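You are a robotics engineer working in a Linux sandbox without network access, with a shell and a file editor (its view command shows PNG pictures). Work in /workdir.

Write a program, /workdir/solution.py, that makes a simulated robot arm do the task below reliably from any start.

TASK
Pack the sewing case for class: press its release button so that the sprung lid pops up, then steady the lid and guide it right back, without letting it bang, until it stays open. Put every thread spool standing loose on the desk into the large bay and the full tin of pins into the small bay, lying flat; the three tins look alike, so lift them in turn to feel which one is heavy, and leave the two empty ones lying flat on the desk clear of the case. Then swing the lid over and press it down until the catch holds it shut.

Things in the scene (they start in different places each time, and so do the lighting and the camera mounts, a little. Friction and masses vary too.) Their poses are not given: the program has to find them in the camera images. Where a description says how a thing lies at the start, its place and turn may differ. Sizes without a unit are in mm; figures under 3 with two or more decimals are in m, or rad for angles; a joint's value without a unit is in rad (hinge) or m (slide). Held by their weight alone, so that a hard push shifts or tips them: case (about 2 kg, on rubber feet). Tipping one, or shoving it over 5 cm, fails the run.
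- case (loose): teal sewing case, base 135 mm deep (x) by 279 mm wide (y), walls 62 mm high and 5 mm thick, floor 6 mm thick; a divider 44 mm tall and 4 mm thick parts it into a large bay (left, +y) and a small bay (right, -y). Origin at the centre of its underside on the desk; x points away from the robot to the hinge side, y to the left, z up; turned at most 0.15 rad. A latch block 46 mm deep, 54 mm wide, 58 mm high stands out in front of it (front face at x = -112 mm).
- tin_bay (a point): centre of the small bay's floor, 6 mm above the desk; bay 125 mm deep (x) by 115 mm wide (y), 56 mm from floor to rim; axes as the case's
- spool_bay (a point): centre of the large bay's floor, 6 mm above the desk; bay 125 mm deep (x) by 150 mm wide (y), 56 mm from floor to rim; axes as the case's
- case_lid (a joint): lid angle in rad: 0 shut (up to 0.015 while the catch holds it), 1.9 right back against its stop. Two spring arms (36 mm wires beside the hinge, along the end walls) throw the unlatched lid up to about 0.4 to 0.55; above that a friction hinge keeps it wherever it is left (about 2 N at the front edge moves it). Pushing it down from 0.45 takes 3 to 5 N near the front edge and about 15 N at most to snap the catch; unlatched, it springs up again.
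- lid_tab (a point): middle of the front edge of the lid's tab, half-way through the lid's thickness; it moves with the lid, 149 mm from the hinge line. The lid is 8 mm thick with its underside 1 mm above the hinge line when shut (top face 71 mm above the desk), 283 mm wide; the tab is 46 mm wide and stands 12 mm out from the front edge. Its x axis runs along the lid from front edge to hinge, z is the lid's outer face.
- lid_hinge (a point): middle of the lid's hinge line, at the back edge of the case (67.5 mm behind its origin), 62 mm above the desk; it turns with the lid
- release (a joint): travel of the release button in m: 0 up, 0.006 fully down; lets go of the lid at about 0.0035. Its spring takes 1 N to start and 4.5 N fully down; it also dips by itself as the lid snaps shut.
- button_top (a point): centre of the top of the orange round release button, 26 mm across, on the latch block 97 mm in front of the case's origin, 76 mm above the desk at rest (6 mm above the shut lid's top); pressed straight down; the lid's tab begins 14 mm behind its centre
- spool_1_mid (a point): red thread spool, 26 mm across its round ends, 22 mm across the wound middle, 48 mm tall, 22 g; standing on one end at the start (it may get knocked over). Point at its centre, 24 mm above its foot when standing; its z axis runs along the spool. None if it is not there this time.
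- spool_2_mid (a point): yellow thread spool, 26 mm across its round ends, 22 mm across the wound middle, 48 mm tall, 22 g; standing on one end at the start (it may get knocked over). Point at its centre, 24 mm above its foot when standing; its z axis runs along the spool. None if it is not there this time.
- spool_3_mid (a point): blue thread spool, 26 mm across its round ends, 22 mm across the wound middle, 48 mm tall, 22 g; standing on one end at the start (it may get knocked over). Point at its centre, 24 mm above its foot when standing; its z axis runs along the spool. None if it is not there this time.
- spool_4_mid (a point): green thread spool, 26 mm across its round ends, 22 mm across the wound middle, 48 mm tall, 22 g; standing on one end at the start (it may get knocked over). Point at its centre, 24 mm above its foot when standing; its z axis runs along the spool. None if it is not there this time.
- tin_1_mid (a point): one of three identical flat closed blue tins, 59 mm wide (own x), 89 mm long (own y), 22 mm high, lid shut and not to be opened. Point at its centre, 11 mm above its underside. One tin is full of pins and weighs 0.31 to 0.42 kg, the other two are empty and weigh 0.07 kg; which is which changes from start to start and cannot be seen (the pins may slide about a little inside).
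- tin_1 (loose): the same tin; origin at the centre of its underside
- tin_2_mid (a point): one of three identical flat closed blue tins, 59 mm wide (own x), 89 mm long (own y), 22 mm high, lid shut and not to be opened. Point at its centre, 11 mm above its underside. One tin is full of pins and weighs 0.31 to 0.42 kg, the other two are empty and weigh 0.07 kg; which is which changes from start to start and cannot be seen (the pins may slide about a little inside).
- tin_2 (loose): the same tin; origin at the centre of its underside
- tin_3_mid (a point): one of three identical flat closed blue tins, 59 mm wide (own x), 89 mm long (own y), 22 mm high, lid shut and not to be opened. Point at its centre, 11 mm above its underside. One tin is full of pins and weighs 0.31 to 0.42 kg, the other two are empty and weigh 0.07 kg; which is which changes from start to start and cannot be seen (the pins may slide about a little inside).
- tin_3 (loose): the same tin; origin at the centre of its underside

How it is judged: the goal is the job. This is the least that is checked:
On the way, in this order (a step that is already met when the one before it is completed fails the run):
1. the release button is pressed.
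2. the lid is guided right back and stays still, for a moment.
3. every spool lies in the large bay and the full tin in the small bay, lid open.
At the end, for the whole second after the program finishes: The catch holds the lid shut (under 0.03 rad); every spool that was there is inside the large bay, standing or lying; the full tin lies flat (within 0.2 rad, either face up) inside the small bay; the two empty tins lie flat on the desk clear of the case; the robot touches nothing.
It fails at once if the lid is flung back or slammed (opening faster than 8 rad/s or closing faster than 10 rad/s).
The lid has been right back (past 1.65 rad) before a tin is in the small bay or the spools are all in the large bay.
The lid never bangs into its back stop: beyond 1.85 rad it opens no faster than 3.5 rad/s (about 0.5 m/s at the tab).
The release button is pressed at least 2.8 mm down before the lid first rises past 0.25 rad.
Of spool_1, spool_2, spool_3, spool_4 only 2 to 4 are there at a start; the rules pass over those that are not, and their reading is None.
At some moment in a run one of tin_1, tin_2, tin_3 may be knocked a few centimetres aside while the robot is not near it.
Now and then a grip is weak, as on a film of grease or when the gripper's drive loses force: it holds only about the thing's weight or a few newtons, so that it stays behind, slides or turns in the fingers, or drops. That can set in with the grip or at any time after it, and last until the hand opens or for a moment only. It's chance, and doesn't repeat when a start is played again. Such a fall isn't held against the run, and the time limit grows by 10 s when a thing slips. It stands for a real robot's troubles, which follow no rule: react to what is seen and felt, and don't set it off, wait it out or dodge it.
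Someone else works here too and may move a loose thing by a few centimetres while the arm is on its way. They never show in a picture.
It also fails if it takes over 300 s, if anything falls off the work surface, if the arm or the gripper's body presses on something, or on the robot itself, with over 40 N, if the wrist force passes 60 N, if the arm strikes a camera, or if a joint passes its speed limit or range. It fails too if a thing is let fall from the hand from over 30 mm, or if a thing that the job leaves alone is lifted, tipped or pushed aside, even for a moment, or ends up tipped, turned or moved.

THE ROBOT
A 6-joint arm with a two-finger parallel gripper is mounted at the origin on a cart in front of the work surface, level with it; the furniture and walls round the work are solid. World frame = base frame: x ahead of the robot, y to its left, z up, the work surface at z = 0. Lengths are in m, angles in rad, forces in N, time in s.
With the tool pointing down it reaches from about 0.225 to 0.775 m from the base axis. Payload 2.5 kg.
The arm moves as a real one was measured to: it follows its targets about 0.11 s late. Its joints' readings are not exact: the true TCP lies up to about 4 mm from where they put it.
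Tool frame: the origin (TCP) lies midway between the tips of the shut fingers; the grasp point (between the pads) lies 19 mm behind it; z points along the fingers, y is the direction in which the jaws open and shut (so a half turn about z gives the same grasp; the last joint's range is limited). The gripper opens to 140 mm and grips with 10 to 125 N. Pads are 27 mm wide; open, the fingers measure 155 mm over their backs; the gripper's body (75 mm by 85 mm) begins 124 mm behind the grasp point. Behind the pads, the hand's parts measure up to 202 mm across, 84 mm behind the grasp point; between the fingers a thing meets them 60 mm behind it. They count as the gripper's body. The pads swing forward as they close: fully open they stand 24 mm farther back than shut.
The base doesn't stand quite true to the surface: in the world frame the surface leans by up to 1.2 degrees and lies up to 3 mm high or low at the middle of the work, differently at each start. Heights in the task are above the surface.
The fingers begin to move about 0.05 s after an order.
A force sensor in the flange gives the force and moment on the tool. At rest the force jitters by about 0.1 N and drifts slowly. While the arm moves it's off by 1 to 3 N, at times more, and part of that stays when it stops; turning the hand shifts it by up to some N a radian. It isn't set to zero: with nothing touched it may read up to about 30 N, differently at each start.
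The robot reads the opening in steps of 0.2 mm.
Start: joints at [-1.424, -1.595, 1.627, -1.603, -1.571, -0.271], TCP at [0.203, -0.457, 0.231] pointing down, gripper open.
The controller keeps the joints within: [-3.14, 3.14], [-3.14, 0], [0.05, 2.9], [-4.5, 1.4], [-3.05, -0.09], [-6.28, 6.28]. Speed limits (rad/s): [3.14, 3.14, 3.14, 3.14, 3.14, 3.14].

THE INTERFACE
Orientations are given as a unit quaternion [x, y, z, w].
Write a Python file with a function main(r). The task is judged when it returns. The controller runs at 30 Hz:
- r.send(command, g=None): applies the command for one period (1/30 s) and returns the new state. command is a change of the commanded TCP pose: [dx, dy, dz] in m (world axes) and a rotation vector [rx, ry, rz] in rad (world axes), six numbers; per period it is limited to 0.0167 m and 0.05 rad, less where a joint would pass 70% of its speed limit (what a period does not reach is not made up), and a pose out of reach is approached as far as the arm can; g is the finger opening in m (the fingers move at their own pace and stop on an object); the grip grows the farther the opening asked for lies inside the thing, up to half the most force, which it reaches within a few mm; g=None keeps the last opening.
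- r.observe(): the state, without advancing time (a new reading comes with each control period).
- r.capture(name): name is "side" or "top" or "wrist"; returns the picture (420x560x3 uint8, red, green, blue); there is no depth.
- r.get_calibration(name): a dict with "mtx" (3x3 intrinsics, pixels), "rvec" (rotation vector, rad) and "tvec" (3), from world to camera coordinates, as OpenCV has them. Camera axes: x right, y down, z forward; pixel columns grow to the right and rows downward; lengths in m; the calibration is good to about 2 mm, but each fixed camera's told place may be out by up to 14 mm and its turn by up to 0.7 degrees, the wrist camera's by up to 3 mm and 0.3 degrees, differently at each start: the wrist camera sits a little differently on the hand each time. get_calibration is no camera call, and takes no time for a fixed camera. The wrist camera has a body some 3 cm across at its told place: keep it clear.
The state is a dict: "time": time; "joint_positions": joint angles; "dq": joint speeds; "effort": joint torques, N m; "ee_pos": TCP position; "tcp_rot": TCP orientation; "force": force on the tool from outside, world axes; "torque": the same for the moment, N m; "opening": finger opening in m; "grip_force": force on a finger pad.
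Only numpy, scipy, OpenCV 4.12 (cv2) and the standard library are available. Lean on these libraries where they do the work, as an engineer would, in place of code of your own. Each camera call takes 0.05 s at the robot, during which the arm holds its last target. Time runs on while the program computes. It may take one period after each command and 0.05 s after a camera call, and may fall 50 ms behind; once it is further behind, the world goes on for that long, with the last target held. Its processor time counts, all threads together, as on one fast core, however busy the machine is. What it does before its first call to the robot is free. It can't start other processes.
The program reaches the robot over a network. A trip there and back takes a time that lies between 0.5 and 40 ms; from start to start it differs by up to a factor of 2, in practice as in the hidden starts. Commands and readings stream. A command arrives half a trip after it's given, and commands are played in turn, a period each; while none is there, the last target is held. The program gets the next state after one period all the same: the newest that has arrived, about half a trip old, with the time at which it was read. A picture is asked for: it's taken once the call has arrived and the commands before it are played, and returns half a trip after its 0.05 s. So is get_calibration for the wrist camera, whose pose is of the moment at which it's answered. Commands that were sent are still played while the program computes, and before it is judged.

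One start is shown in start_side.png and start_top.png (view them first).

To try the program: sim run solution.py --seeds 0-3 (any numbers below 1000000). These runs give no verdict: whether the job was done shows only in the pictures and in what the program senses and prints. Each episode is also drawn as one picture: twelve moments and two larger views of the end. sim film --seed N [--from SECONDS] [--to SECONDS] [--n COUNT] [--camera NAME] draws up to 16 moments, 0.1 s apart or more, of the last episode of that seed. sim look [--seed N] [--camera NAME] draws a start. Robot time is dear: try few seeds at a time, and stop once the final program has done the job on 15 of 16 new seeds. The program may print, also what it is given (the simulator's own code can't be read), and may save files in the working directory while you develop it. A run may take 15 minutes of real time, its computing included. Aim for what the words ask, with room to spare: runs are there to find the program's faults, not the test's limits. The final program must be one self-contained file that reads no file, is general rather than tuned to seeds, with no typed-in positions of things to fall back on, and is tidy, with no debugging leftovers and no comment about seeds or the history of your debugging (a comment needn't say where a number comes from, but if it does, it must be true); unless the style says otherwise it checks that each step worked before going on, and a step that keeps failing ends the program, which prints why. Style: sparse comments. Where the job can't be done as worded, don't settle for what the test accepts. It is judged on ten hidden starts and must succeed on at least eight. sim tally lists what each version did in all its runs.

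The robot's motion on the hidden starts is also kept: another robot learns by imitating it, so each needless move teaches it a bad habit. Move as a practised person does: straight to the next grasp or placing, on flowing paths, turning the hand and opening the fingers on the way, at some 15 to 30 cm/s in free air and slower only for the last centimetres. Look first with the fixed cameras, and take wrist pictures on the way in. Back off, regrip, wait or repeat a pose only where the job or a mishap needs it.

View /workdir/start_side.png

View /workdir/start_top.png

```bash
cd /workdir; ls -la; sim --help; sim run --help; sim look --help; sim film --help; nproc; python3 -c "import cv2,scipy,numpy;print(cv2.__version__,scipy.__version__,numpy.__version__)"
```

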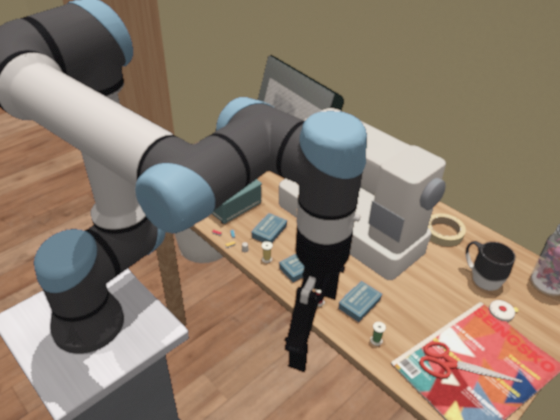

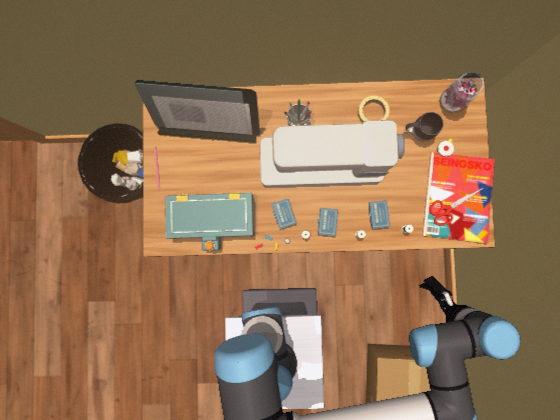

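```text
total 628
drwxr-xr-x  3 agent agent   4096 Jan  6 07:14 .
drwxr-xr-x 23 root  root    4096 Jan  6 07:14 ..
drwxr-xr-x  2 agent agent   4096 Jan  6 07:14 pics
-rw-r--r--  1 agent agent 275949 Jan  1  1970 start_side.png
-rw-r--r--  1 agent agent 352199 Jan  1  1970 start_top.png
usage: sim [-h] {run,look,film,tally} ...

positional arguments:
  {run,look,film,tally}

options:
  -h, --help            show this help message and exit
usage: sim run [-h] [--seeds SEEDS] [--film] program

positional arguments:
  program

options:
  -h, --help     show this help message and exit
  --seeds SEEDS
  --film
usage: sim look [-h] [--seed SEED] [--camera CAMERA]

options:
  -h, --help       show this help message and exit
  --seed SEED
  --camera CAMERA
usage: sim film [-h] [--seed SEED] [--from START] [--to STOP] [--n N]
                [--camera CAMERA]

options:
  -h, --help       show this help message and exit
  --seed SEED
  --from START
  --to STOP
  --n N
  --camera CAMERA
4
4.12.0 1.16.1 2.3.5
```

```bash
cd /workdir; for s in 0 1 2 3 4 5 6 7; do sim look --seed $s --camera top; done; sim look --seed 0 --camera wrist;  sim look --seed 0; ls -la pics; sim tally
```

```text
picture: /workdir/pics/look_1.png
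picture: /workdir/pics/look_2.png
picture: /workdir/pics/look_3.png
picture: /workdir/pics/look_4.png
picture: /workdir/pics/look_5.png
picture: /workdir/pics/look_6.png
picture: /workdir/pics/look_7.png
picture: /workdir/pics/look_8.png
picture: /workdir/pics/look_9.png
picture: /workdir/pics/look_10.png
total 3356
drwxr-xr-x 2 agent agent   4096 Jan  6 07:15 .
drwxr-xr-x 3 agent agent   4096 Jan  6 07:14 ..
-rw-r--r-- 1 agent agent 352725 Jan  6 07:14 look_1.png
-rw-r--r-- 1 agent agent 268192 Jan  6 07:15 look_10.png
-rw-r--r-- 1 agent agent 357012 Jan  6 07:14 look_2.png
-rw-r--r-- 1 agent agent 358057 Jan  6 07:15 look_3.png
-rw-r--r-- 1 agent agent 353743 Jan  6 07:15 look_4.png
-rw-r--r-- 1 agent agent 356258 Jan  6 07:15 look_5.png
-rw-r--r-- 1 agent agent 358627 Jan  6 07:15 look_6.png
-rw-r--r-- 1 agent agent 354122 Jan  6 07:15 look_7.png
-rw-r--r-- 1 agent agent 361446 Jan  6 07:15 look_8.png
-rw-r--r-- 1 agent agent 286188 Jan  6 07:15 look_9.png
no runs yet
```

```bash
cd /workdir; python3 -c "
import cv2,numpy as np
ims=[cv2.resize(cv2.imread(f'pics/look_{i}.png')[50:290,110:510],None,fx=2.2,fy=2.2,interpolation=cv2.INTER_CUBIC) for i in range(1,9)]
cv2.imwrite('m.png',np.vstack([np.hstack(ims[i:i+2]) for i in range(0,8,2)]))"
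```

View /workdir/m.png

View /workdir/pics/look_9.png

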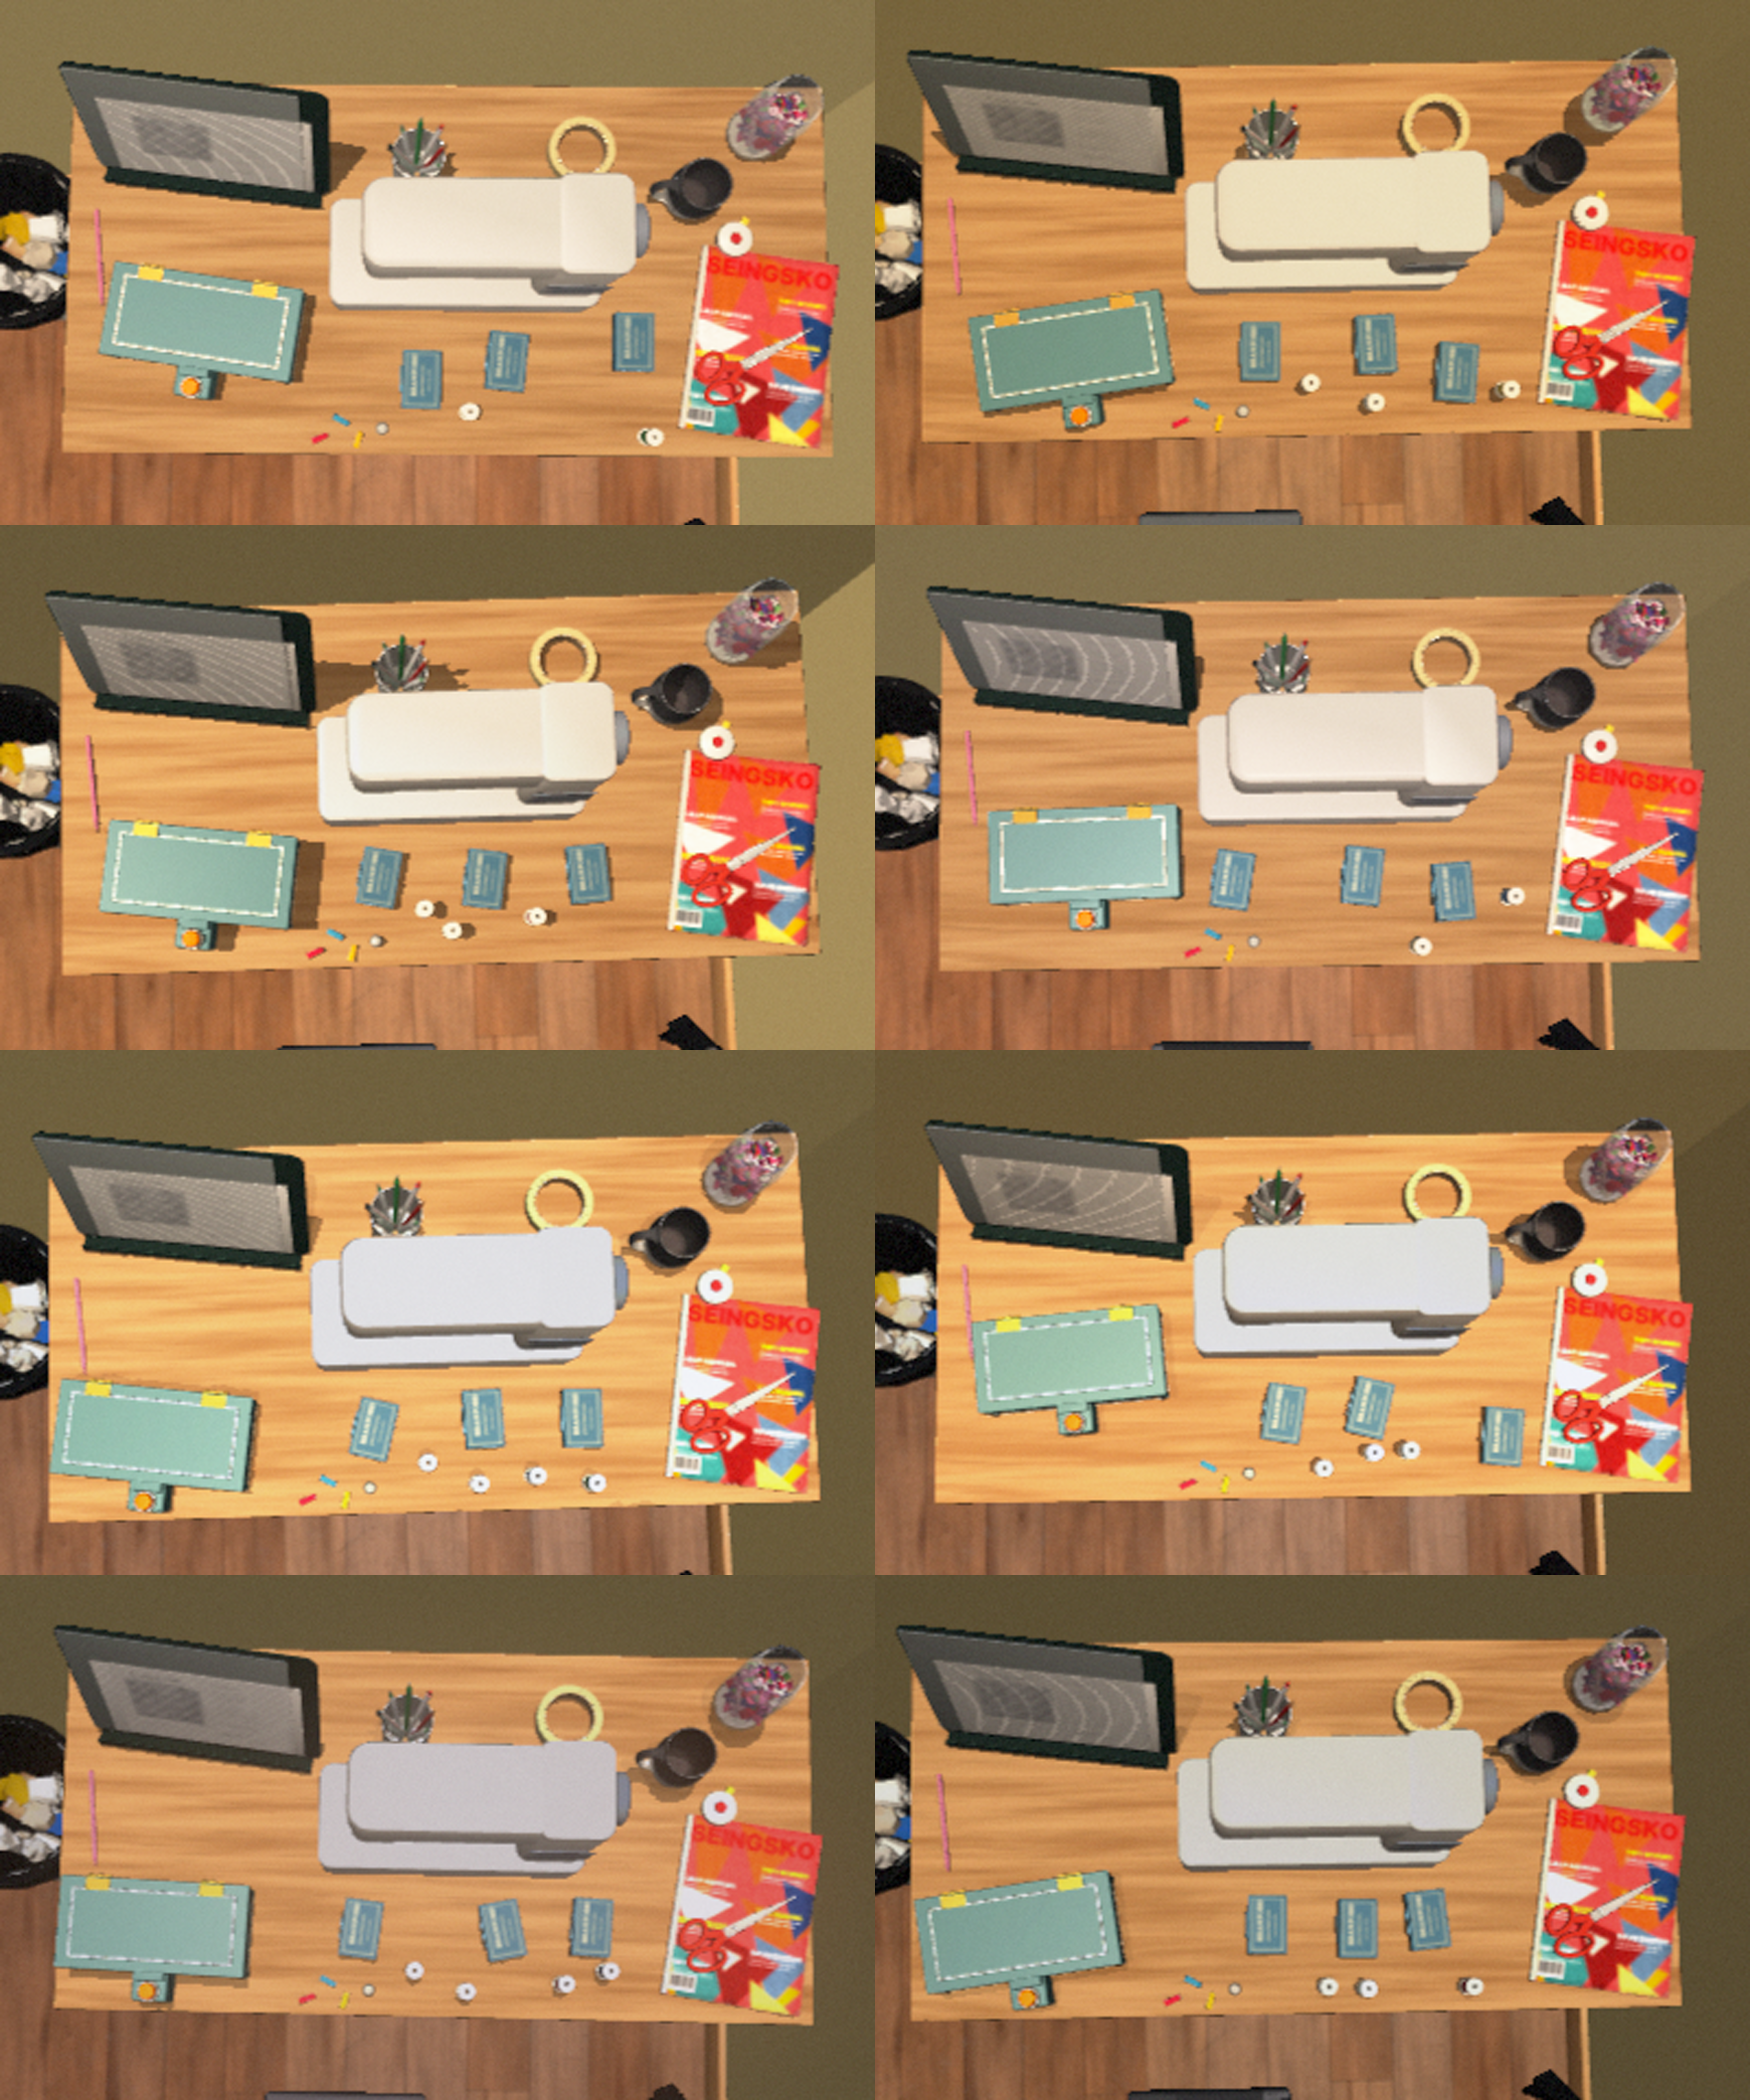

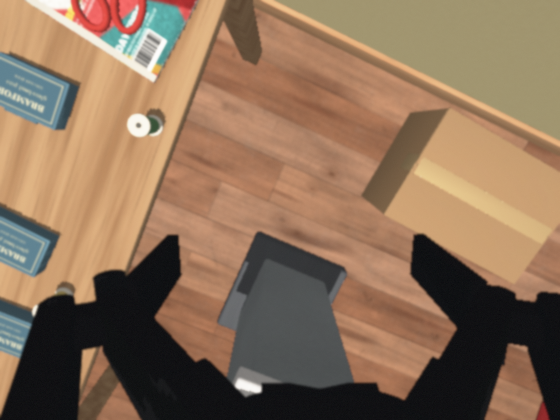

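```bash
cd /workdir; mkdir -p d; cat > p0.py <<'E'
import numpy as np, cv2, pickle, os, time
from scipy.spatial.transform import Rotation as R
def main(r):
    np.set_printoptions(precision=4,suppress=True)
    s=r.observe(); print(s)
    out={}
    for n in ['top','side','wrist']:
        c=r.get_calibration(n); im=r.capture(n); out[n]=(im,c)
        Rm=cv2.Rodrigues(np.array(c['rvec'],float))[0]; C=-Rm.T@np.ravel(c['tvec'])
        print(n,c['mtx'],C,Rm.T,r.observe()['time'])
    Rt=R.from_quat(s['tcp_rot']).as_matrix()
    print(Rt, Rt.T@(C-s['ee_pos']), Rt.T@Rm.T)
    pickle.dump(out,open('d/p0.pkl','wb')); print(os.getcwd(), [k for k in dir(r)])
E
sim run p0.py --seeds 0; ls d pics
```

```text
seed 0: ran (1.47 s)
  peaks (forces smoothed over 0.04 s; joint_speed as a share of its limit): {'wrist_N': 0.02, 'joint_speed': 0.0}
  printed:
    {'time': 0.0, 'joint_positions': array([-1.4243, -1.5945,  1.6272, -1.6035, -1.5708, -0.2713]), 'dq': array([ 0.0017, -0.0011, -0.0028, -0.0013, -0.0028, -0.0006]), 'effort': array([ -0.1962, -22.3182, -23.7312,  -2.6628,   0.0023,   0.0027]), 'ee_pos': array([ 0.2029, -0.457 ,  0.2312]), 'tcp_rot': array([ 0.8384, -0.5451, -0.    ,  0.    ]), 'force': array([  8.6011,  16.2157, -27.1412]), 'torque': array([ 0.514 , -0.0326,  0.1447]), 'grip_force': 0.0, 'opening': 0.14004}
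    top [[434.2485   0.     282.0705]
     [  0.     434.2485 208.3368]
     [  0.       0.       1.    ]] [ 0.4215 -0.0605  1.4651] [[-0.003  -0.9972  0.0747]
     [-0.9999  0.0038  0.0099]
     [-0.0102 -0.0746 -0.9972]] 0.0583
    side [[514.3953   0.     276.9021]
     [  0.     514.3953 206.0415]
     [  0.       0.       1.    ]] [-0.2209 -0.7855  0.9053] [[ 0.6828 -0.4823  0.5488]
     [-0.7298 -0.4159  0.5425]
     [-0.0334 -0.771  -0.636 ]] 0.1083
    wrist [[348.1117   0.     278.6916]
     [  0.     348.1117 204.7823]
     [  0.       0.       1.    ]] [ 0.2417 -0.5234  0.4545] [[-0.9139 -0.3953 -0.092 ]
     [-0.4059  0.8901  0.2072]
     [-0.0001  0.2267 -0.974 ]] 0.1667
    [[ 0.4058 -0.914  -0.    ]
     [-0.914  -0.4058 -0.    ]
     [ 0.      0.     -1.    ]] [ 0.0764 -0.0085 -0.2233] [[ 0.0002 -0.974  -0.2267]
     [ 1.      0.0002 -0.    ]
     [ 0.0001 -0.2267  0.974 ]]
    /workdir ['MotionError', '__class__', '__delattr__', '__dict__', '__dir__', '__doc__', '__eq__', '__format__', '__ge__', '__getattribute__', '__getstate__', '__gt__', '__hash__', '__init__', '__init_subclass__', '__le__', '__lt__', '__module__', '__ne__', '__new__', '__reduce__', '__reduce_ex__', '__repr__', '__setattr__', '__sizeof__', '__str__', '__subclasshook__', '__weakref__', 'capture', 'get_calibration', 'observe', 'send']
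1 run
d:
p0.pkl

pics:
look_1.png
look_10.png
look_2.png
look_3.png
look_4.png
look_5.png
look_6.png
look_7.png
look_8.png
look_9.png
```

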